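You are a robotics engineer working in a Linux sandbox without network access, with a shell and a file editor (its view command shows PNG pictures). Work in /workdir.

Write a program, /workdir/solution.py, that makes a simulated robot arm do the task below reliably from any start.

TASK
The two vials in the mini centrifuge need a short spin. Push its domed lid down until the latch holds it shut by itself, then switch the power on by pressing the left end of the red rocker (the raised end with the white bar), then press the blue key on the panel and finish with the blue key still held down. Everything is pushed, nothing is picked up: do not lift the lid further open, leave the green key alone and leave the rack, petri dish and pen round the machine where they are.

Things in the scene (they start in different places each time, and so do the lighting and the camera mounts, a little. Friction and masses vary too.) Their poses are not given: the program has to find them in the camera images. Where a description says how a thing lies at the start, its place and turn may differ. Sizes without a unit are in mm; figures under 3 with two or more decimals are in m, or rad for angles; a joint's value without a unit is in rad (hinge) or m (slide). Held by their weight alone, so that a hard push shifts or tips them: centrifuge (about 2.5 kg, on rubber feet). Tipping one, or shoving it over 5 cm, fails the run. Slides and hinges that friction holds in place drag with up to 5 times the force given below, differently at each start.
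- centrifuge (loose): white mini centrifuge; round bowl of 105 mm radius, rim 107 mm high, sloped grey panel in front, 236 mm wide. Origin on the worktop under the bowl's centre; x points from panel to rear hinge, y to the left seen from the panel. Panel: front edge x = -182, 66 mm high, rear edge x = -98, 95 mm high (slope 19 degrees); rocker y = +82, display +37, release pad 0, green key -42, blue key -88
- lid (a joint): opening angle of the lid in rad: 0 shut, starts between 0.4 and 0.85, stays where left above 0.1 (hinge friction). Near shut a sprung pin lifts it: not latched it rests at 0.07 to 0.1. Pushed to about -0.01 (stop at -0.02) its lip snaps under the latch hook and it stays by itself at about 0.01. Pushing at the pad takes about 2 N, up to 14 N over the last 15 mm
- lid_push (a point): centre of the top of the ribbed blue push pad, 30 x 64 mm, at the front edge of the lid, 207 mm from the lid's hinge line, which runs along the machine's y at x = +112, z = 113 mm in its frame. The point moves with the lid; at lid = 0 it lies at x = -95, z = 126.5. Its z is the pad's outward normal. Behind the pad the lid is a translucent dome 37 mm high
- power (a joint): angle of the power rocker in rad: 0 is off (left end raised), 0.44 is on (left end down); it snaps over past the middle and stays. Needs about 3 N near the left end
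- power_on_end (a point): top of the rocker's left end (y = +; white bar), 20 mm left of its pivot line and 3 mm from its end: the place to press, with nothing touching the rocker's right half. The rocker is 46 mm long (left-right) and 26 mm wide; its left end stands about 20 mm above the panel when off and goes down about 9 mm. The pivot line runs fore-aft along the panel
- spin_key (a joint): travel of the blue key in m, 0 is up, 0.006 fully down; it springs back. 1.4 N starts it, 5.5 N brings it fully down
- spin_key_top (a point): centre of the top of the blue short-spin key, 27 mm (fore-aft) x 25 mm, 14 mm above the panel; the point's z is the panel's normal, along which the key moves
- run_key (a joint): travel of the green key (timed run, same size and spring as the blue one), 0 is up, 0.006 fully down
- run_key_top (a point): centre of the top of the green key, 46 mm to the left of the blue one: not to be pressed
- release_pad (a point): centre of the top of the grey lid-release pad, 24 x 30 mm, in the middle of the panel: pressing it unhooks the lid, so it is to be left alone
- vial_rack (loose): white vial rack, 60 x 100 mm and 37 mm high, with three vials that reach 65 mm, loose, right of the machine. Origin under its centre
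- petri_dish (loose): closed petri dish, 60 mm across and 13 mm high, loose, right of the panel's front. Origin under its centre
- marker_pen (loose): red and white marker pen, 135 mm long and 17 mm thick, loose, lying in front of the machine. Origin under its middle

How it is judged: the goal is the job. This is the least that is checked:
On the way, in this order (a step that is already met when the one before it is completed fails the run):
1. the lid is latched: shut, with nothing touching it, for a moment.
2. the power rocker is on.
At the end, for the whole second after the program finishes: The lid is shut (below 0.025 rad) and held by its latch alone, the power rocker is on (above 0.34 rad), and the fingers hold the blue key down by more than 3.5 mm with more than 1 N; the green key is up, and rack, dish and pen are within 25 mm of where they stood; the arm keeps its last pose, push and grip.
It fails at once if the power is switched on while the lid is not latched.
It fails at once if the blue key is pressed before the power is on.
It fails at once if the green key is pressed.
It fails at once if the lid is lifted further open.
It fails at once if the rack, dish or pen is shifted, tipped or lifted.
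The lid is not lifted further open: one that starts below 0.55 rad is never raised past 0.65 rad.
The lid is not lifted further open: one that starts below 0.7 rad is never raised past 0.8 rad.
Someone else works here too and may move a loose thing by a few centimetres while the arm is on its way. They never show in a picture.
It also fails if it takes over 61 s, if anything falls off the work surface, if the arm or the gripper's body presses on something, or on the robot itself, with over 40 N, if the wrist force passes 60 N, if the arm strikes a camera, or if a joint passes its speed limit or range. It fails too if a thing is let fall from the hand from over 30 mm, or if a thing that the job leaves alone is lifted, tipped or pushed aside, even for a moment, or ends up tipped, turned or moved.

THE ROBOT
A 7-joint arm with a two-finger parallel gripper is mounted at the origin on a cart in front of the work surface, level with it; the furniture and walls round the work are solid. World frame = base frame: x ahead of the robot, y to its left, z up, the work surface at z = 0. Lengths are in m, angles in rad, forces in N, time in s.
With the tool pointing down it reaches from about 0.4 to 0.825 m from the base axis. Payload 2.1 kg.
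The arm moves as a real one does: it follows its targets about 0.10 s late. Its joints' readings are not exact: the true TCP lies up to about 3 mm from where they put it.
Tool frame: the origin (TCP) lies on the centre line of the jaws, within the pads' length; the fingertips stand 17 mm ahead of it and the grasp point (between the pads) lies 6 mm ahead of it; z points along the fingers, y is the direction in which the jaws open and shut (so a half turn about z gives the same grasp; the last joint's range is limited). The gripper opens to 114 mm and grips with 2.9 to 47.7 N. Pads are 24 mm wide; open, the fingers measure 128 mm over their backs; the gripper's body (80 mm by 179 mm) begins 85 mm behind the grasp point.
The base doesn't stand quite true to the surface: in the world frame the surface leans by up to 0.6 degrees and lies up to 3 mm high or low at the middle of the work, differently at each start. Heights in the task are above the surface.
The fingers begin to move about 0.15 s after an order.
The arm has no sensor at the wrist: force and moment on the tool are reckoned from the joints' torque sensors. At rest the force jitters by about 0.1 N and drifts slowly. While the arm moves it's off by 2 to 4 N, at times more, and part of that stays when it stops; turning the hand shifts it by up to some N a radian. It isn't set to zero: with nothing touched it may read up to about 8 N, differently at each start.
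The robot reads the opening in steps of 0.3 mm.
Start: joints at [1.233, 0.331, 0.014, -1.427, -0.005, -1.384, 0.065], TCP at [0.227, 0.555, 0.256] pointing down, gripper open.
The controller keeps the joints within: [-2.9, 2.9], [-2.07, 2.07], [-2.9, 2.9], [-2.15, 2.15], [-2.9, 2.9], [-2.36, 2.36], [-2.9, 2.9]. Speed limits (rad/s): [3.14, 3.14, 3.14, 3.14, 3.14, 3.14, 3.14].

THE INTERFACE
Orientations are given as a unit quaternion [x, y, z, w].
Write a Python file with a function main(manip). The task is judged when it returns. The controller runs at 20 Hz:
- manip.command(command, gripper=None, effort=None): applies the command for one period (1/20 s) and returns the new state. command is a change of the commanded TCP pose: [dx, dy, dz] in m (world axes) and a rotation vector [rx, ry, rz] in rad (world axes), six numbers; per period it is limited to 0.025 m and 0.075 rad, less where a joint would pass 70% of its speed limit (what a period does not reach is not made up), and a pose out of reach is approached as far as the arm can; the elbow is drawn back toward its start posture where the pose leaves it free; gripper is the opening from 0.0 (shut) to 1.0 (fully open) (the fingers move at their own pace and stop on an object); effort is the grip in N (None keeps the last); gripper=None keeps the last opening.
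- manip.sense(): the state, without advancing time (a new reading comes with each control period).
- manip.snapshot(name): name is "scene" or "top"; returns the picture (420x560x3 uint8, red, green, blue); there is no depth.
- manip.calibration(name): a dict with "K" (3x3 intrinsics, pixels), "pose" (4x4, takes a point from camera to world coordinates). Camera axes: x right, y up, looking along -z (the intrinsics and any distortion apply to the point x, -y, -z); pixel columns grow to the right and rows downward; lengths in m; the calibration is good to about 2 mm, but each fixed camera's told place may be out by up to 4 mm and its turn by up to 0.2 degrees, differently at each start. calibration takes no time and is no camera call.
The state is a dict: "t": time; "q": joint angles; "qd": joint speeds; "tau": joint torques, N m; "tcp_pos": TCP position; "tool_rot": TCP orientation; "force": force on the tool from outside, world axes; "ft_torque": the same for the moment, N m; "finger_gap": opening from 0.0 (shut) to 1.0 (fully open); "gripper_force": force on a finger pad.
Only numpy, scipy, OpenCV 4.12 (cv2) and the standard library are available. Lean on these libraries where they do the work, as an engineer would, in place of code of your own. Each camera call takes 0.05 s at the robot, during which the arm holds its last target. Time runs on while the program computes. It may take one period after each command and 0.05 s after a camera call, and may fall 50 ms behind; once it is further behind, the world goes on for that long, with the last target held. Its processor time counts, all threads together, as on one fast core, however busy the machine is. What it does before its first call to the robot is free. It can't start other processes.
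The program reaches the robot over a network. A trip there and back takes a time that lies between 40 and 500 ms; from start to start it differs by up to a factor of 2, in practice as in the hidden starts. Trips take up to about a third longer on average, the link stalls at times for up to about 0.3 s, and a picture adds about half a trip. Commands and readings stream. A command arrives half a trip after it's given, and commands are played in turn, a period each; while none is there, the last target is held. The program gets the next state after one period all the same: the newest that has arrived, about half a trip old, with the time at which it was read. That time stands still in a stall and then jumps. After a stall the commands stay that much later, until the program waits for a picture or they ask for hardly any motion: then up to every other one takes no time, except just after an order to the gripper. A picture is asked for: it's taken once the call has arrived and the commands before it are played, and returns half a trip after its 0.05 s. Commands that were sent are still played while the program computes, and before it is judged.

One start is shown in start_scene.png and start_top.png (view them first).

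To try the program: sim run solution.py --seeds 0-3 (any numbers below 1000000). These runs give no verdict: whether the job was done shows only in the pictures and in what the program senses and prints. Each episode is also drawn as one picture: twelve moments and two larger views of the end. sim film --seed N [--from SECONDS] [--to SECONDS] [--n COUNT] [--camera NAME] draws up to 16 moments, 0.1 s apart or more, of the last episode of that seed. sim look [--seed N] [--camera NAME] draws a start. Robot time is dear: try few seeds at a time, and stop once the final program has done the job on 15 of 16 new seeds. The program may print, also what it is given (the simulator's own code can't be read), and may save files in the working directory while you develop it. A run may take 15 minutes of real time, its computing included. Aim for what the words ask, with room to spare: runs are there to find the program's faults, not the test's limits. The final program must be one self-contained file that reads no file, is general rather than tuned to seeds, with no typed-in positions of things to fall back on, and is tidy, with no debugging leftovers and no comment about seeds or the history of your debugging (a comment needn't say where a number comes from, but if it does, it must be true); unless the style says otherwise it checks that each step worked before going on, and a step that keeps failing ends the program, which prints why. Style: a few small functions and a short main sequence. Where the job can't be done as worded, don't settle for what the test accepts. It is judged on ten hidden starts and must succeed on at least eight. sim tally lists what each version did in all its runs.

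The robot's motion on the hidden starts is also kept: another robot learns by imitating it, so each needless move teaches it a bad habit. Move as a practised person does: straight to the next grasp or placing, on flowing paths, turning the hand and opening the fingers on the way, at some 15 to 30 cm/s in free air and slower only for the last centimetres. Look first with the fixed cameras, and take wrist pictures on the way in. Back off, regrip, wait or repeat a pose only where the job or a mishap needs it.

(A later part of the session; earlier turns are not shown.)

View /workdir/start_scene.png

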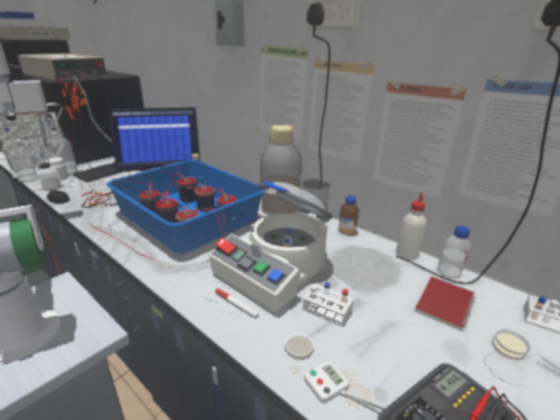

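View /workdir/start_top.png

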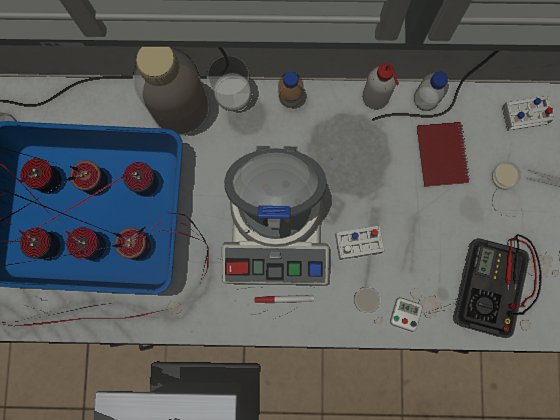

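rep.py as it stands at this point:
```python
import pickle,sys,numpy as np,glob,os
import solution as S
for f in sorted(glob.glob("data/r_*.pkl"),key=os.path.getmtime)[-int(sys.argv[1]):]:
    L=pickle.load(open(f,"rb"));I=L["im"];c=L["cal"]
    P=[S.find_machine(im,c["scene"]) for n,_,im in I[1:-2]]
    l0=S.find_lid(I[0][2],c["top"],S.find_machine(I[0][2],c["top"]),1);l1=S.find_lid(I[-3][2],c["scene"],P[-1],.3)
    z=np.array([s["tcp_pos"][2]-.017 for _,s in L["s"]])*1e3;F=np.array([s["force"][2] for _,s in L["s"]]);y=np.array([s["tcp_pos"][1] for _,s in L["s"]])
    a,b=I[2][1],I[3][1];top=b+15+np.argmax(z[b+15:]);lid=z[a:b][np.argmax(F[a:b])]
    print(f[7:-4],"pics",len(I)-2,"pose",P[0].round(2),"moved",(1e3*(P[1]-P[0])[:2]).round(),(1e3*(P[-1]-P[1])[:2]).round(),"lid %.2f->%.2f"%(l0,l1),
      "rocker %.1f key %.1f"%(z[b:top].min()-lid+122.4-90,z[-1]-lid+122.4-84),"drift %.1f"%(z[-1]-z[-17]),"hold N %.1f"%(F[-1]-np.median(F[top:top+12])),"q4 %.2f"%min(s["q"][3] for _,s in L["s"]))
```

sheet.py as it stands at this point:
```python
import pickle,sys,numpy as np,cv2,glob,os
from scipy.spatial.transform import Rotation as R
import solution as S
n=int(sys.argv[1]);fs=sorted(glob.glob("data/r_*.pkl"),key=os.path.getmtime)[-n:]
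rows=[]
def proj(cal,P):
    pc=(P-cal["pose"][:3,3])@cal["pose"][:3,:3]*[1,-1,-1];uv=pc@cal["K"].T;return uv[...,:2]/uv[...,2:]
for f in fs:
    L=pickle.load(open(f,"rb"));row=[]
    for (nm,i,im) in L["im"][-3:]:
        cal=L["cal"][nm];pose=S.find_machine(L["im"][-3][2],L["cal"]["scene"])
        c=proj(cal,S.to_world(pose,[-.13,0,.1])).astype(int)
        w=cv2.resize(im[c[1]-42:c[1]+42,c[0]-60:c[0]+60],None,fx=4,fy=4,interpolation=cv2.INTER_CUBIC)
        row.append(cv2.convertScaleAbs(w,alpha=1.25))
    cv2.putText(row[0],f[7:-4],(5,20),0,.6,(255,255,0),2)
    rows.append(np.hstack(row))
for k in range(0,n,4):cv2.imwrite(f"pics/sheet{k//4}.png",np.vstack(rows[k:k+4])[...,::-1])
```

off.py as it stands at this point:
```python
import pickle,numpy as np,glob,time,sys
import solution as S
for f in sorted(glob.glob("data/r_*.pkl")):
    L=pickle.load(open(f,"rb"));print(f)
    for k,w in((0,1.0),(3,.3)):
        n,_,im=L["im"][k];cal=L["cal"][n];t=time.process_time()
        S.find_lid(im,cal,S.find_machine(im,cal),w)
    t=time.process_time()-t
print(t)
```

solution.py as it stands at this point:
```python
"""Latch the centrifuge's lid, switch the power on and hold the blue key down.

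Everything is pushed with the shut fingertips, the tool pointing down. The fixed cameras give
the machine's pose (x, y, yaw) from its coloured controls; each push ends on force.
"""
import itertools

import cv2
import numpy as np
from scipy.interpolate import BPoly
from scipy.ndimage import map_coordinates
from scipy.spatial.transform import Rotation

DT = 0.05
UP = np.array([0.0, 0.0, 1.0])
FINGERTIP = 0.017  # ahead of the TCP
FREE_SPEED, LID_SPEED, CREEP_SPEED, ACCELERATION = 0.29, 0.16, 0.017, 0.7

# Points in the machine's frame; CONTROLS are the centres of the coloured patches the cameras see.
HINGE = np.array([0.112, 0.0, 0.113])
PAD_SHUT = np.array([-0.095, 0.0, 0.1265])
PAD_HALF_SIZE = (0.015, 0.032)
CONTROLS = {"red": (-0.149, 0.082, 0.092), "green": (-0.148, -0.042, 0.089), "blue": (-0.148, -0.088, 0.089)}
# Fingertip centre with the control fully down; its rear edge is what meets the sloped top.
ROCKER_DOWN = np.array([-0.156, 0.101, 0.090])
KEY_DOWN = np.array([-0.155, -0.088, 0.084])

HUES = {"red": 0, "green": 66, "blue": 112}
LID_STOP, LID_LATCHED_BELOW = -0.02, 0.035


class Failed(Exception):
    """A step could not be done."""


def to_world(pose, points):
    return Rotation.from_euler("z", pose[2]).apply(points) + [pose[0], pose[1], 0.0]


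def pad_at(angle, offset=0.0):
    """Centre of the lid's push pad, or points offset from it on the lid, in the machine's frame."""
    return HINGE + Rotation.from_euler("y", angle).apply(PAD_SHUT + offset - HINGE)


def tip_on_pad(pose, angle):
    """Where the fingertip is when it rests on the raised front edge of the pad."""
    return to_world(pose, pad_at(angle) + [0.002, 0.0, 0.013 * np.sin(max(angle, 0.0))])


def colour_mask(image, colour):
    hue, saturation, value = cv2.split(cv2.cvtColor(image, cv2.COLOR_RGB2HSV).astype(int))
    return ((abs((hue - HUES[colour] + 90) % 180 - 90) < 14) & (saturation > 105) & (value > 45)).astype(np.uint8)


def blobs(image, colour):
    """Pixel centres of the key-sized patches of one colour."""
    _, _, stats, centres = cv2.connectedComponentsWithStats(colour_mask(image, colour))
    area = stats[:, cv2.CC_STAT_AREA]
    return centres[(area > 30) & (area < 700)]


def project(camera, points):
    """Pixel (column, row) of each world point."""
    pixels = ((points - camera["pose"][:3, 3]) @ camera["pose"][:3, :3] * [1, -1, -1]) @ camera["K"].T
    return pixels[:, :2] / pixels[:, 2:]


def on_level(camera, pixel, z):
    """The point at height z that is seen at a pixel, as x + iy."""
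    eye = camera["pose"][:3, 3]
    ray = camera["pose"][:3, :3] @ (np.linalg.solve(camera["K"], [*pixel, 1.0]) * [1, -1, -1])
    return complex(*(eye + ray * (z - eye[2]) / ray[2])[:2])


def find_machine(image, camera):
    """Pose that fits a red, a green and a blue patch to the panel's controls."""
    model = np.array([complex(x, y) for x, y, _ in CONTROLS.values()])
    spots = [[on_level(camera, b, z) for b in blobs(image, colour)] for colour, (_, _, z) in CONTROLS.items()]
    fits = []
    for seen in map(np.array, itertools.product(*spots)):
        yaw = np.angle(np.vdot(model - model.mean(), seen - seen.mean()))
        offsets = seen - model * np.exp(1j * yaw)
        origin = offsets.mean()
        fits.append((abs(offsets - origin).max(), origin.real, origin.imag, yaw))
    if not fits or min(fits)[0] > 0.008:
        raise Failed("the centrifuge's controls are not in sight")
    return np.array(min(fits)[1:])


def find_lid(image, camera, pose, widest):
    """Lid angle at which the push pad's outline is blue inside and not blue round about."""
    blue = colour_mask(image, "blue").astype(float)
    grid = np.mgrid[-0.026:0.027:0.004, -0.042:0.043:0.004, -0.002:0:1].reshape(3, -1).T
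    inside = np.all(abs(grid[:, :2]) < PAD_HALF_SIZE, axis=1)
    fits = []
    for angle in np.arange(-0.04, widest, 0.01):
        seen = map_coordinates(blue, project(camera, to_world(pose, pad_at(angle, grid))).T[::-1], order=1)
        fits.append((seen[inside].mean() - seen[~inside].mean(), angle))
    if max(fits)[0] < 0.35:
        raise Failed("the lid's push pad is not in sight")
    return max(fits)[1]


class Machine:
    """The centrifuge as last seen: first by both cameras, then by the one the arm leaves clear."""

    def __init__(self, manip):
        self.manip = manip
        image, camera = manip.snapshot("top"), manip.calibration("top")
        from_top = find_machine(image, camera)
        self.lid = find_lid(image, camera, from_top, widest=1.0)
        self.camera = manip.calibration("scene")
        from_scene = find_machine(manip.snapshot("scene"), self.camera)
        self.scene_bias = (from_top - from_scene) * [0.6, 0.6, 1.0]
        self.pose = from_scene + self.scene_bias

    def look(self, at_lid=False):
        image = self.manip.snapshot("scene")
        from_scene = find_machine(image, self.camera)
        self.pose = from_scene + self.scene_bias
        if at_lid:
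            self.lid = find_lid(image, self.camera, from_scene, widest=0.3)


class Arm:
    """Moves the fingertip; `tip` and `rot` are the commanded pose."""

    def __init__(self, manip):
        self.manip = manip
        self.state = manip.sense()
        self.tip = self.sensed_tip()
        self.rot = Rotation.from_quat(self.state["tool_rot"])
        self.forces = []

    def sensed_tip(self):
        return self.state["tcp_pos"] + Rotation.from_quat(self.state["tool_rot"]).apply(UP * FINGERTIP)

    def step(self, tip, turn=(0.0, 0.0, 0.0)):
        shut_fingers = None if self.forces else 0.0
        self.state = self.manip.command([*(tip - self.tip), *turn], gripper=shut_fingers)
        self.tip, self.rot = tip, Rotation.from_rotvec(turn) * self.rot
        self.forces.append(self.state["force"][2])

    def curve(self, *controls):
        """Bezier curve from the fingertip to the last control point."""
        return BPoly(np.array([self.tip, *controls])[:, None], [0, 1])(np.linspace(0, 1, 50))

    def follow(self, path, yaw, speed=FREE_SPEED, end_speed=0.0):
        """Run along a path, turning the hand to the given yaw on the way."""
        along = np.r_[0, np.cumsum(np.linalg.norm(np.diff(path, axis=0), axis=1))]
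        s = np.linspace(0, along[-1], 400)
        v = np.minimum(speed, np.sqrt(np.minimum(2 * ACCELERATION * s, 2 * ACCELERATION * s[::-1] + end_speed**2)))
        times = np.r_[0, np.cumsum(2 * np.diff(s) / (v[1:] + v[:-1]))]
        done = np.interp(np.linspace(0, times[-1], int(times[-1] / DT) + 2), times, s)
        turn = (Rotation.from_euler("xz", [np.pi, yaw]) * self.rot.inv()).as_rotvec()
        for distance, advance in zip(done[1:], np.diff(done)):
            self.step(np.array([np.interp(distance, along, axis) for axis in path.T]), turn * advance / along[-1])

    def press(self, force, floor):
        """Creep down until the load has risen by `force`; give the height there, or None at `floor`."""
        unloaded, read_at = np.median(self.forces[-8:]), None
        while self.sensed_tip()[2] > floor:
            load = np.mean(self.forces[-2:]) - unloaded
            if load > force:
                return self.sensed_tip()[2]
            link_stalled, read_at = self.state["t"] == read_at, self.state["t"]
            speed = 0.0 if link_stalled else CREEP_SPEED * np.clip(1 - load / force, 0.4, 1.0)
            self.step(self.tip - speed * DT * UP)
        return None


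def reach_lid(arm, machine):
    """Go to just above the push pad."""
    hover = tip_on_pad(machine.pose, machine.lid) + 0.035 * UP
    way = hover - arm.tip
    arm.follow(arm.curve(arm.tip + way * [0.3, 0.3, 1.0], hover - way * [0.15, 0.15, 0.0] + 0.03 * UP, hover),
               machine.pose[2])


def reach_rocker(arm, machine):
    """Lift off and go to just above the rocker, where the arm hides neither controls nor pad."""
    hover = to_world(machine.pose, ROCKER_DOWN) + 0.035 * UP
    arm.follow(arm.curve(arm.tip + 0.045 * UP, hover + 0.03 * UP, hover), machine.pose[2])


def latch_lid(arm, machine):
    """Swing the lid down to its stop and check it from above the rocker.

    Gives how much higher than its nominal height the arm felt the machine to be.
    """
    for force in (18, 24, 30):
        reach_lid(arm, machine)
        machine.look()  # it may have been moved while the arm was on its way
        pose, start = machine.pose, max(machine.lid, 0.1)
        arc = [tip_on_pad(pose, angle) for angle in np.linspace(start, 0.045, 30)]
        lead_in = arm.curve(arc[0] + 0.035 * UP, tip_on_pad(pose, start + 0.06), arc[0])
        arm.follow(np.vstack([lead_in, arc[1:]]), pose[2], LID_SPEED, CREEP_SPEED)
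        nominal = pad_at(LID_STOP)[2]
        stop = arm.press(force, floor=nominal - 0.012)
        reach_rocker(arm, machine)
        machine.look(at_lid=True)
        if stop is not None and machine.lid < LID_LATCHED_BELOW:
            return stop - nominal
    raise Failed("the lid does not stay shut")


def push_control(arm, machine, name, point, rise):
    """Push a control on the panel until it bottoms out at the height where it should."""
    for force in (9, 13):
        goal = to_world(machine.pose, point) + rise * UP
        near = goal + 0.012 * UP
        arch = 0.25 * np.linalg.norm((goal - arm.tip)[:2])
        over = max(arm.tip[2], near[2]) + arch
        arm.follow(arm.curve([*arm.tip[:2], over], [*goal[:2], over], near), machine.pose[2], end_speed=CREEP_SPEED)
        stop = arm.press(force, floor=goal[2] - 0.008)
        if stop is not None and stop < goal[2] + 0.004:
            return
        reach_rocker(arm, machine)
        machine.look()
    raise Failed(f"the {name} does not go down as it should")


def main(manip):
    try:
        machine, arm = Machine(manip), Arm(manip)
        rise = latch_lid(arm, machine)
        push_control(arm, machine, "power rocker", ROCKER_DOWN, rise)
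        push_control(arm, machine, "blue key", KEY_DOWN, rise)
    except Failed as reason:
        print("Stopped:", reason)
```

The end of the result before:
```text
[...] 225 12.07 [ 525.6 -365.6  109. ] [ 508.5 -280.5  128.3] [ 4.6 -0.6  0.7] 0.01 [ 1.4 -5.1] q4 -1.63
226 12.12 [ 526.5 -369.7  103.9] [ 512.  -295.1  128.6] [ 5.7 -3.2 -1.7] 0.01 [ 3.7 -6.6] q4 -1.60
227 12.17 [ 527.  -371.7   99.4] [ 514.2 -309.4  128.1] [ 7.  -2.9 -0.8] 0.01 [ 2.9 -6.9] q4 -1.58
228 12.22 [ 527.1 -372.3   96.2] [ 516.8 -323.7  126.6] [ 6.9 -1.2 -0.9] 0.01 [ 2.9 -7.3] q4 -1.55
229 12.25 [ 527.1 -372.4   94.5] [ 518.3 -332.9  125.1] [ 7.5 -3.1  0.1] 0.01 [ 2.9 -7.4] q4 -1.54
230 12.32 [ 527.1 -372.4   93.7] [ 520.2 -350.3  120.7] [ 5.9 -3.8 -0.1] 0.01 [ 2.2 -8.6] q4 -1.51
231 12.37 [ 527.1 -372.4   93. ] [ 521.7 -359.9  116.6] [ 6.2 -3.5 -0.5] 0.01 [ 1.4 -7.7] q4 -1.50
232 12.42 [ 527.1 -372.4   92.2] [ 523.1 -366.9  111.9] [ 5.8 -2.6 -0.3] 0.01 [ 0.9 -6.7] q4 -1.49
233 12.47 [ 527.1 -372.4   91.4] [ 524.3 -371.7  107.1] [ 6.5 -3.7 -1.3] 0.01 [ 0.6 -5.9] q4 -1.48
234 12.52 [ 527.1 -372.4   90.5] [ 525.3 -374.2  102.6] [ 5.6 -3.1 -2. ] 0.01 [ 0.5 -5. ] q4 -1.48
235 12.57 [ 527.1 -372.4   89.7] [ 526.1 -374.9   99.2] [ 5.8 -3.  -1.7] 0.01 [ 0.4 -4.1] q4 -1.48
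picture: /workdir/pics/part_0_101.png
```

```bash
cd /workdir; sed 's/^        rise = latch_lid(arm, machine)/        machine.pose = machine.pose + [-0.03, 0.028, 0.1]\n&/' dbg.py > moved.py; sim run moved.py --seeds 6 | grep -v -e drawn; python3 rep.py 1; sim film --seed 6 --from 3.3 --to 7.5 --n 12;  sim run dbg.py --seeds 108-115 | grep -v -e drawn -e printed -e "end force"; python3 rep.py 8; python3 sheet.py 8
```

View /workdir/pics/sheet0.png

View /workdir/pics/sheet1.png

```text
seed 6: ran (16.31 s)
  peaks (forces smoothed over 0.04 s; joint_speed as a share of its limit): {'wrist_N': 24.4, 'joint_speed': 0.23}
  printed:
    end force z 19.0
    data/r_0.3428_-0.2775.pkl
1 run
0.3428_-0.2775 pics 4 pose [ 0.62 -0.2  -0.16] moved [ 0. -1.] [-0. -0.] lid 0.79->0.01 rocker -1.7 key -2.5 drift -0.5 hold N 17.3 q4 -1.89
picture: /workdir/pics/part_1_6.png
seed 108: ran (15.68 s, 0.05 s of it while the program computed)
  peaks (forces smoothed over 0.04 s; joint_speed as a share of its limit): {'wrist_N': 23.19, 'joint_speed': 0.21}
    data/r_0.3121_-0.2737.pkl
seed 109: ran (16.2 s)
  peaks (forces smoothed over 0.04 s; joint_speed as a share of its limit): {'wrist_N': 21.59, 'joint_speed': 0.23}
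    data/r_0.3206_-0.2373.pkl
seed 110: ran (16.41 s)
  peaks (forces smoothed over 0.04 s; joint_speed as a share of its limit): {'wrist_N': 23.9, 'joint_speed': 0.2}
    data/r_0.3121_-0.2682.pkl
seed 111: ran (15.34 s)
  peaks (forces smoothed over 0.04 s; joint_speed as a share of its limit): {'wrist_N': 25.57, 'joint_speed': 0.21}
    data/r_0.3544_-0.2614.pkl
seed 112: ran (14.86 s)
  peaks (forces smoothed over 0.04 s; joint_speed as a share of its limit): {'wrist_N': 30.48, 'joint_speed': 0.22}
    data/r_0.3187_-0.2510.pkl
seed 113: ran (15.39 s)
  peaks (forces smoothed over 0.04 s; joint_speed as a share of its limit): {'wrist_N': 23.3, 'joint_speed': 0.21}
    data/r_0.3597_-0.2507.pkl
seed 114: ran (15.35 s)
  peaks (forces smoothed over 0.04 s; joint_speed as a share of its limit): {'wrist_N': 26.31, 'joint_speed': 0.2}
    data/r_0.3272_-0.2543.pkl
seed 115: ran (15.83 s)
  peaks (forces smoothed over 0.04 s; joint_speed as a share of its limit): {'wrist_N': 25.95, 'joint_speed': 0.23}
    data/r_0.3378_-0.2605.pkl
8 run
0.3121_-0.2682 pics 4 pose [ 0.64 -0.18  0.04] moved [-0. -0.] [-0.  0.] lid 0.51->-0.02 rocker -4.5 key -4.8 drift -0.4 hold N 15.9 q4 -1.92
0.3206_-0.2373 pics 4 pose [ 0.57 -0.33 -0.24] moved [-0. -0.] [-0. -0.] lid 0.64->0.01 rocker -1.6 key -1.9 drift -1.7 hold N 14.8 q4 -1.90
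0.3121_-0.2737 pics 4 pose [ 0.59 -0.31 -0.52] moved [-0. -0.] [-0. -1.] lid 0.51->0.01 rocker -1.6 key -2.3 drift -0.5 hold N 18.1 q4 -1.82
0.3544_-0.2614 pics 4 pose [ 0.59 -0.22 -0.3 ] moved [-0.  0.] [-0. -0.] lid 0.70->0.00 rocker 0.7 key -0.2 drift -0.7 hold N 15.2 q4 -1.92
0.3187_-0.2510 pics 4 pose [ 0.57 -0.21 -0.15] moved [ 0. -0.] [1. 1.] lid 0.45->-0.03 rocker -3.3 key -0.5 drift -0.5 hold N 17.9 q4 -2.01
0.3597_-0.2507 pics 4 pose [ 0.59 -0.26 -0.14] moved [0. 0.] [-0. -0.] lid 0.59->0.01 rocker -1.9 key -1.4 drift -0.6 hold N 17.2 q4 -1.93
0.3378_-0.2605 pics 4 pose [ 0.55 -0.21 -0.22] moved [0. 0.] [-0.  0.] lid 0.44->-0.02 rocker -0.9 key -1.6 drift -0.5 hold N 17.6 q4 -2.03
0.3272_-0.2543 pics 4 pose [ 0.63 -0.21 -0.09] moved [-0. -0.] [0. 0.] lid 0.64->0.01 rocker -3.6 key -3.4 drift -0.5 hold N 17.4 q4 -1.91
```

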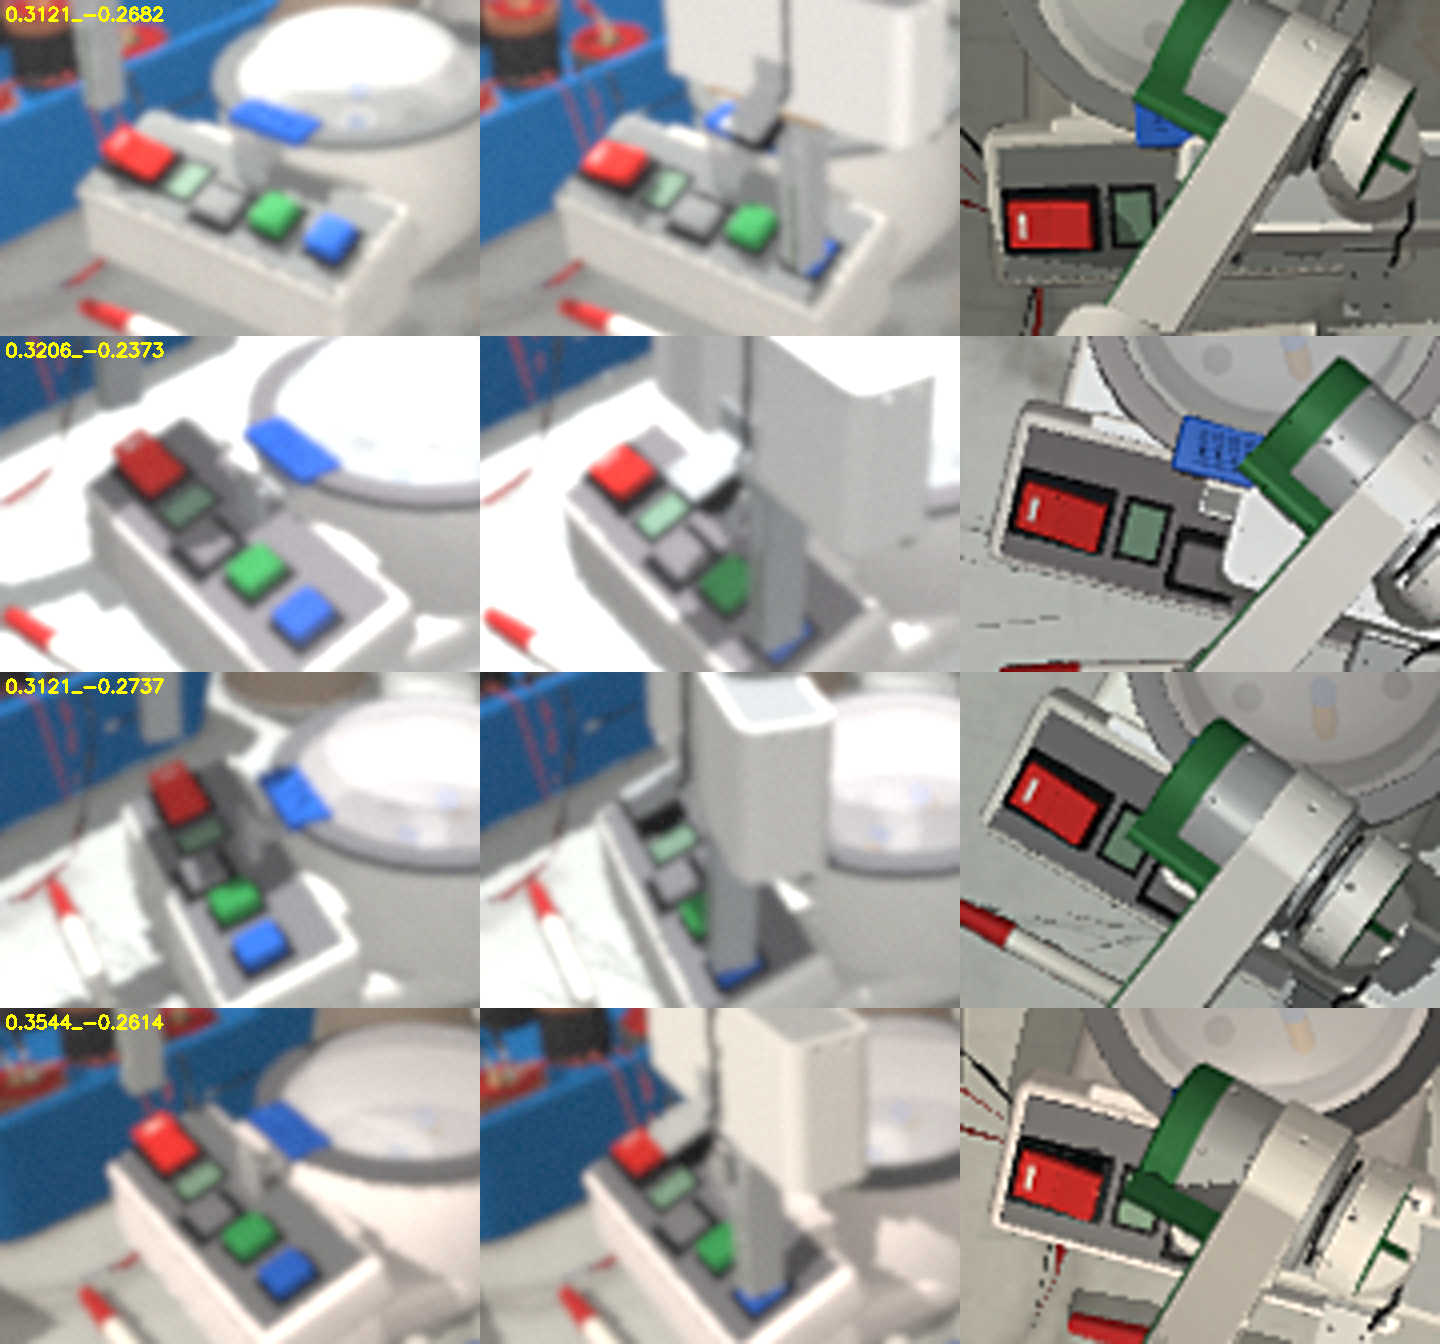

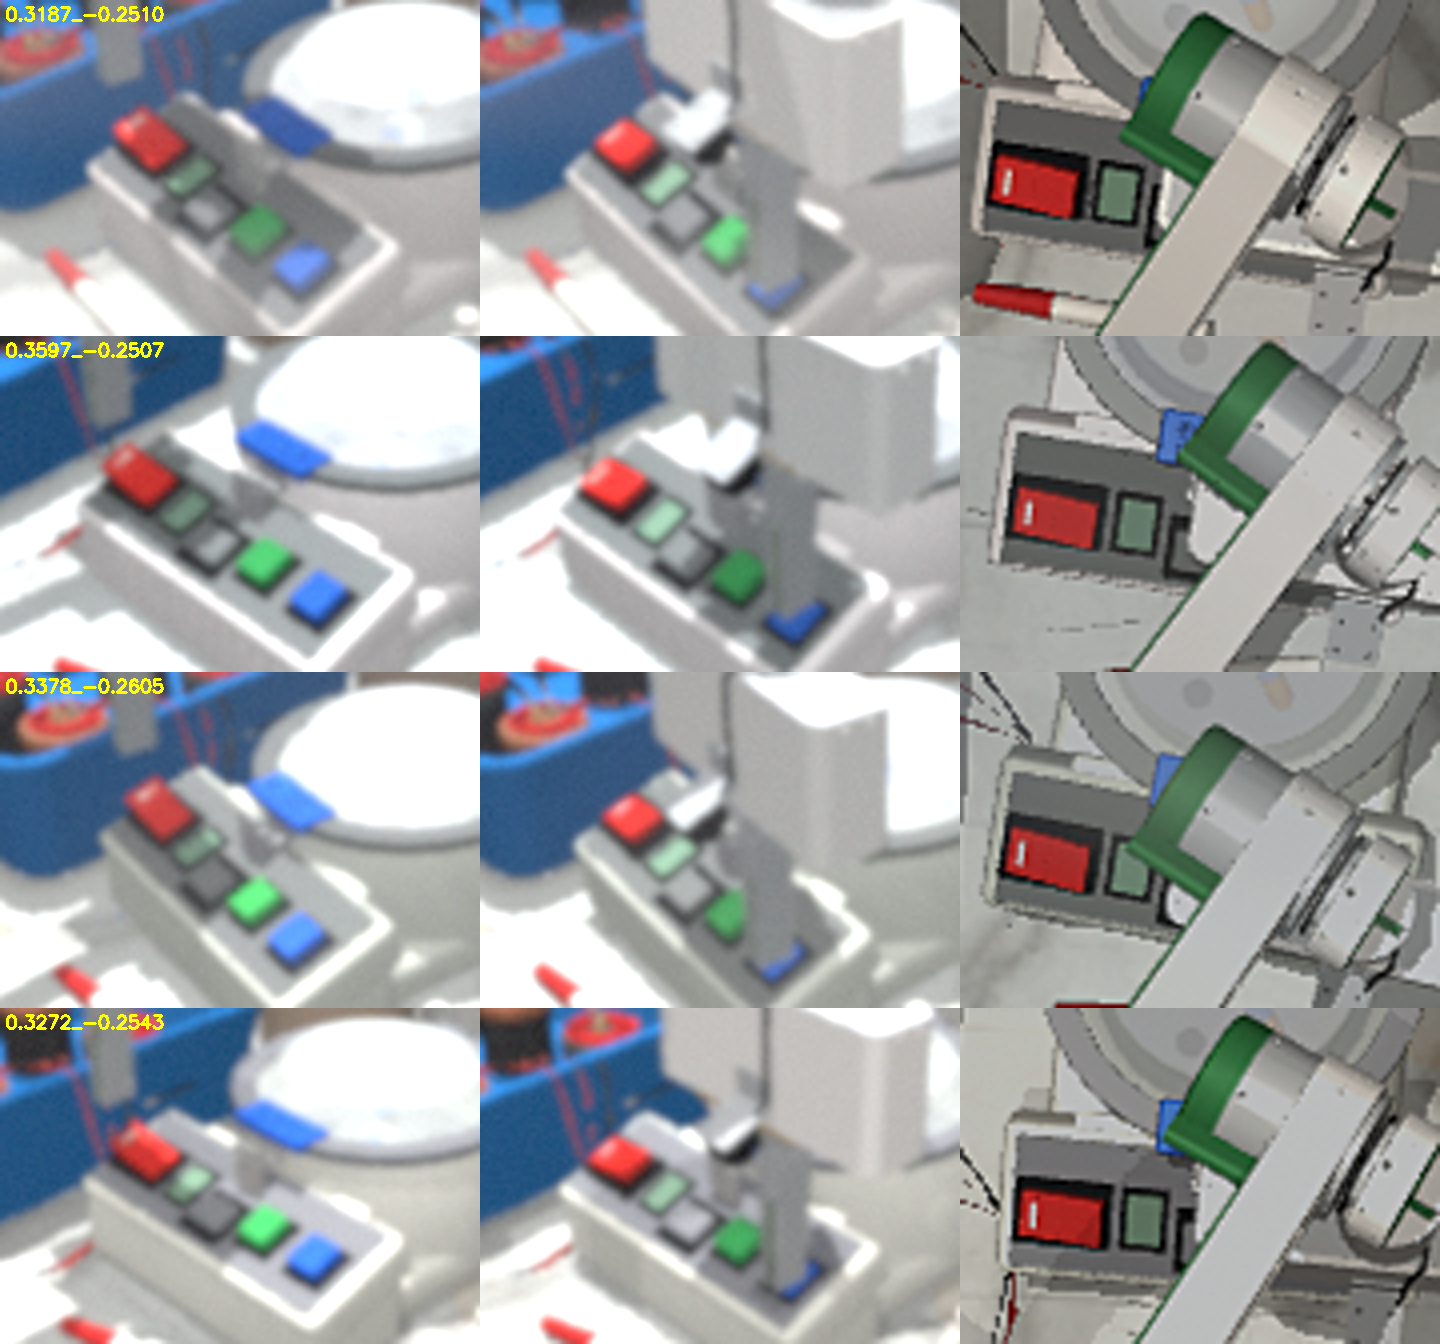

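```bash
cd /workdir; cat > marg.py <<'E'
import pickle,numpy as np,glob,os,cv2
src=open("solution.py").read()
fs=sorted(glob.glob("data/r_*.pkl"),key=os.path.getmtime)
Ls=[pickle.load(open(f,"rb")) for f in fs]
def mod(s,v):
    g={};exec(src.replace("saturation > 105",f"saturation > {s}").replace("value > 45",f"value > {v}"),g);return g
g0=mod(105,45)
for s,v in[(60,45),(75,45),(90,45),(105,45),(115,45),(125,45),(140,45),(105,25),(105,65),(105,80)]:
    g=mod(s,v);bad=0;dev=[];n=0
    for L in Ls:
        for k,(nm,_,im) in enumerate(L["im"][:4]):
            n+=1
            try:
                p=g["find_machine"](im,L["cal"][nm]);dev.append(np.linalg.norm((p-g0["find_machine"](im,L["cal"][nm]))[:2]))
                if k in(0,3):g["find_lid"](im,L["cal"][nm],p,1 if k==0 else .3)
            except g["Failed"]:bad+=1
    print(s,v,"fail",bad,"of",n,"maxdev %.1f"%(1e3*max(dev)))
T=[cv2.resize(np.dstack([L["im"][1][2][...,1],L["im"][-2][2][...,1],L["im"][-2][2][...,1]])[220:380,180:380],None,fx=2,fy=2) for L in Ls[-17:-9]+Ls[-8:]]
cv2.imwrite("pics/D.png",np.vstack([np.hstack(T[i:i+4]) for i in range(0,16,4)])[...,::-1])
E
python3 marg.py
```

View /workdir/pics/D.png

View /workdir/pics/part_1_6.png

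```text
60 45 fail 0 of 108 maxdev 3.6
75 45 fail 0 of 108 maxdev 2.9
90 45 fail 0 of 108 maxdev 1.8
105 45 fail 0 of 108 maxdev 0.0
115 45 fail 4 of 108 maxdev 1.3
125 45 fail 11 of 108 maxdev 2.3
140 45 fail 38 of 108 maxdev 1.9
105 25 fail 0 of 108 maxdev 1.4
105 65 fail 0 of 108 maxdev 1.1
105 80 fail 0 of 108 maxdev 1.9
```

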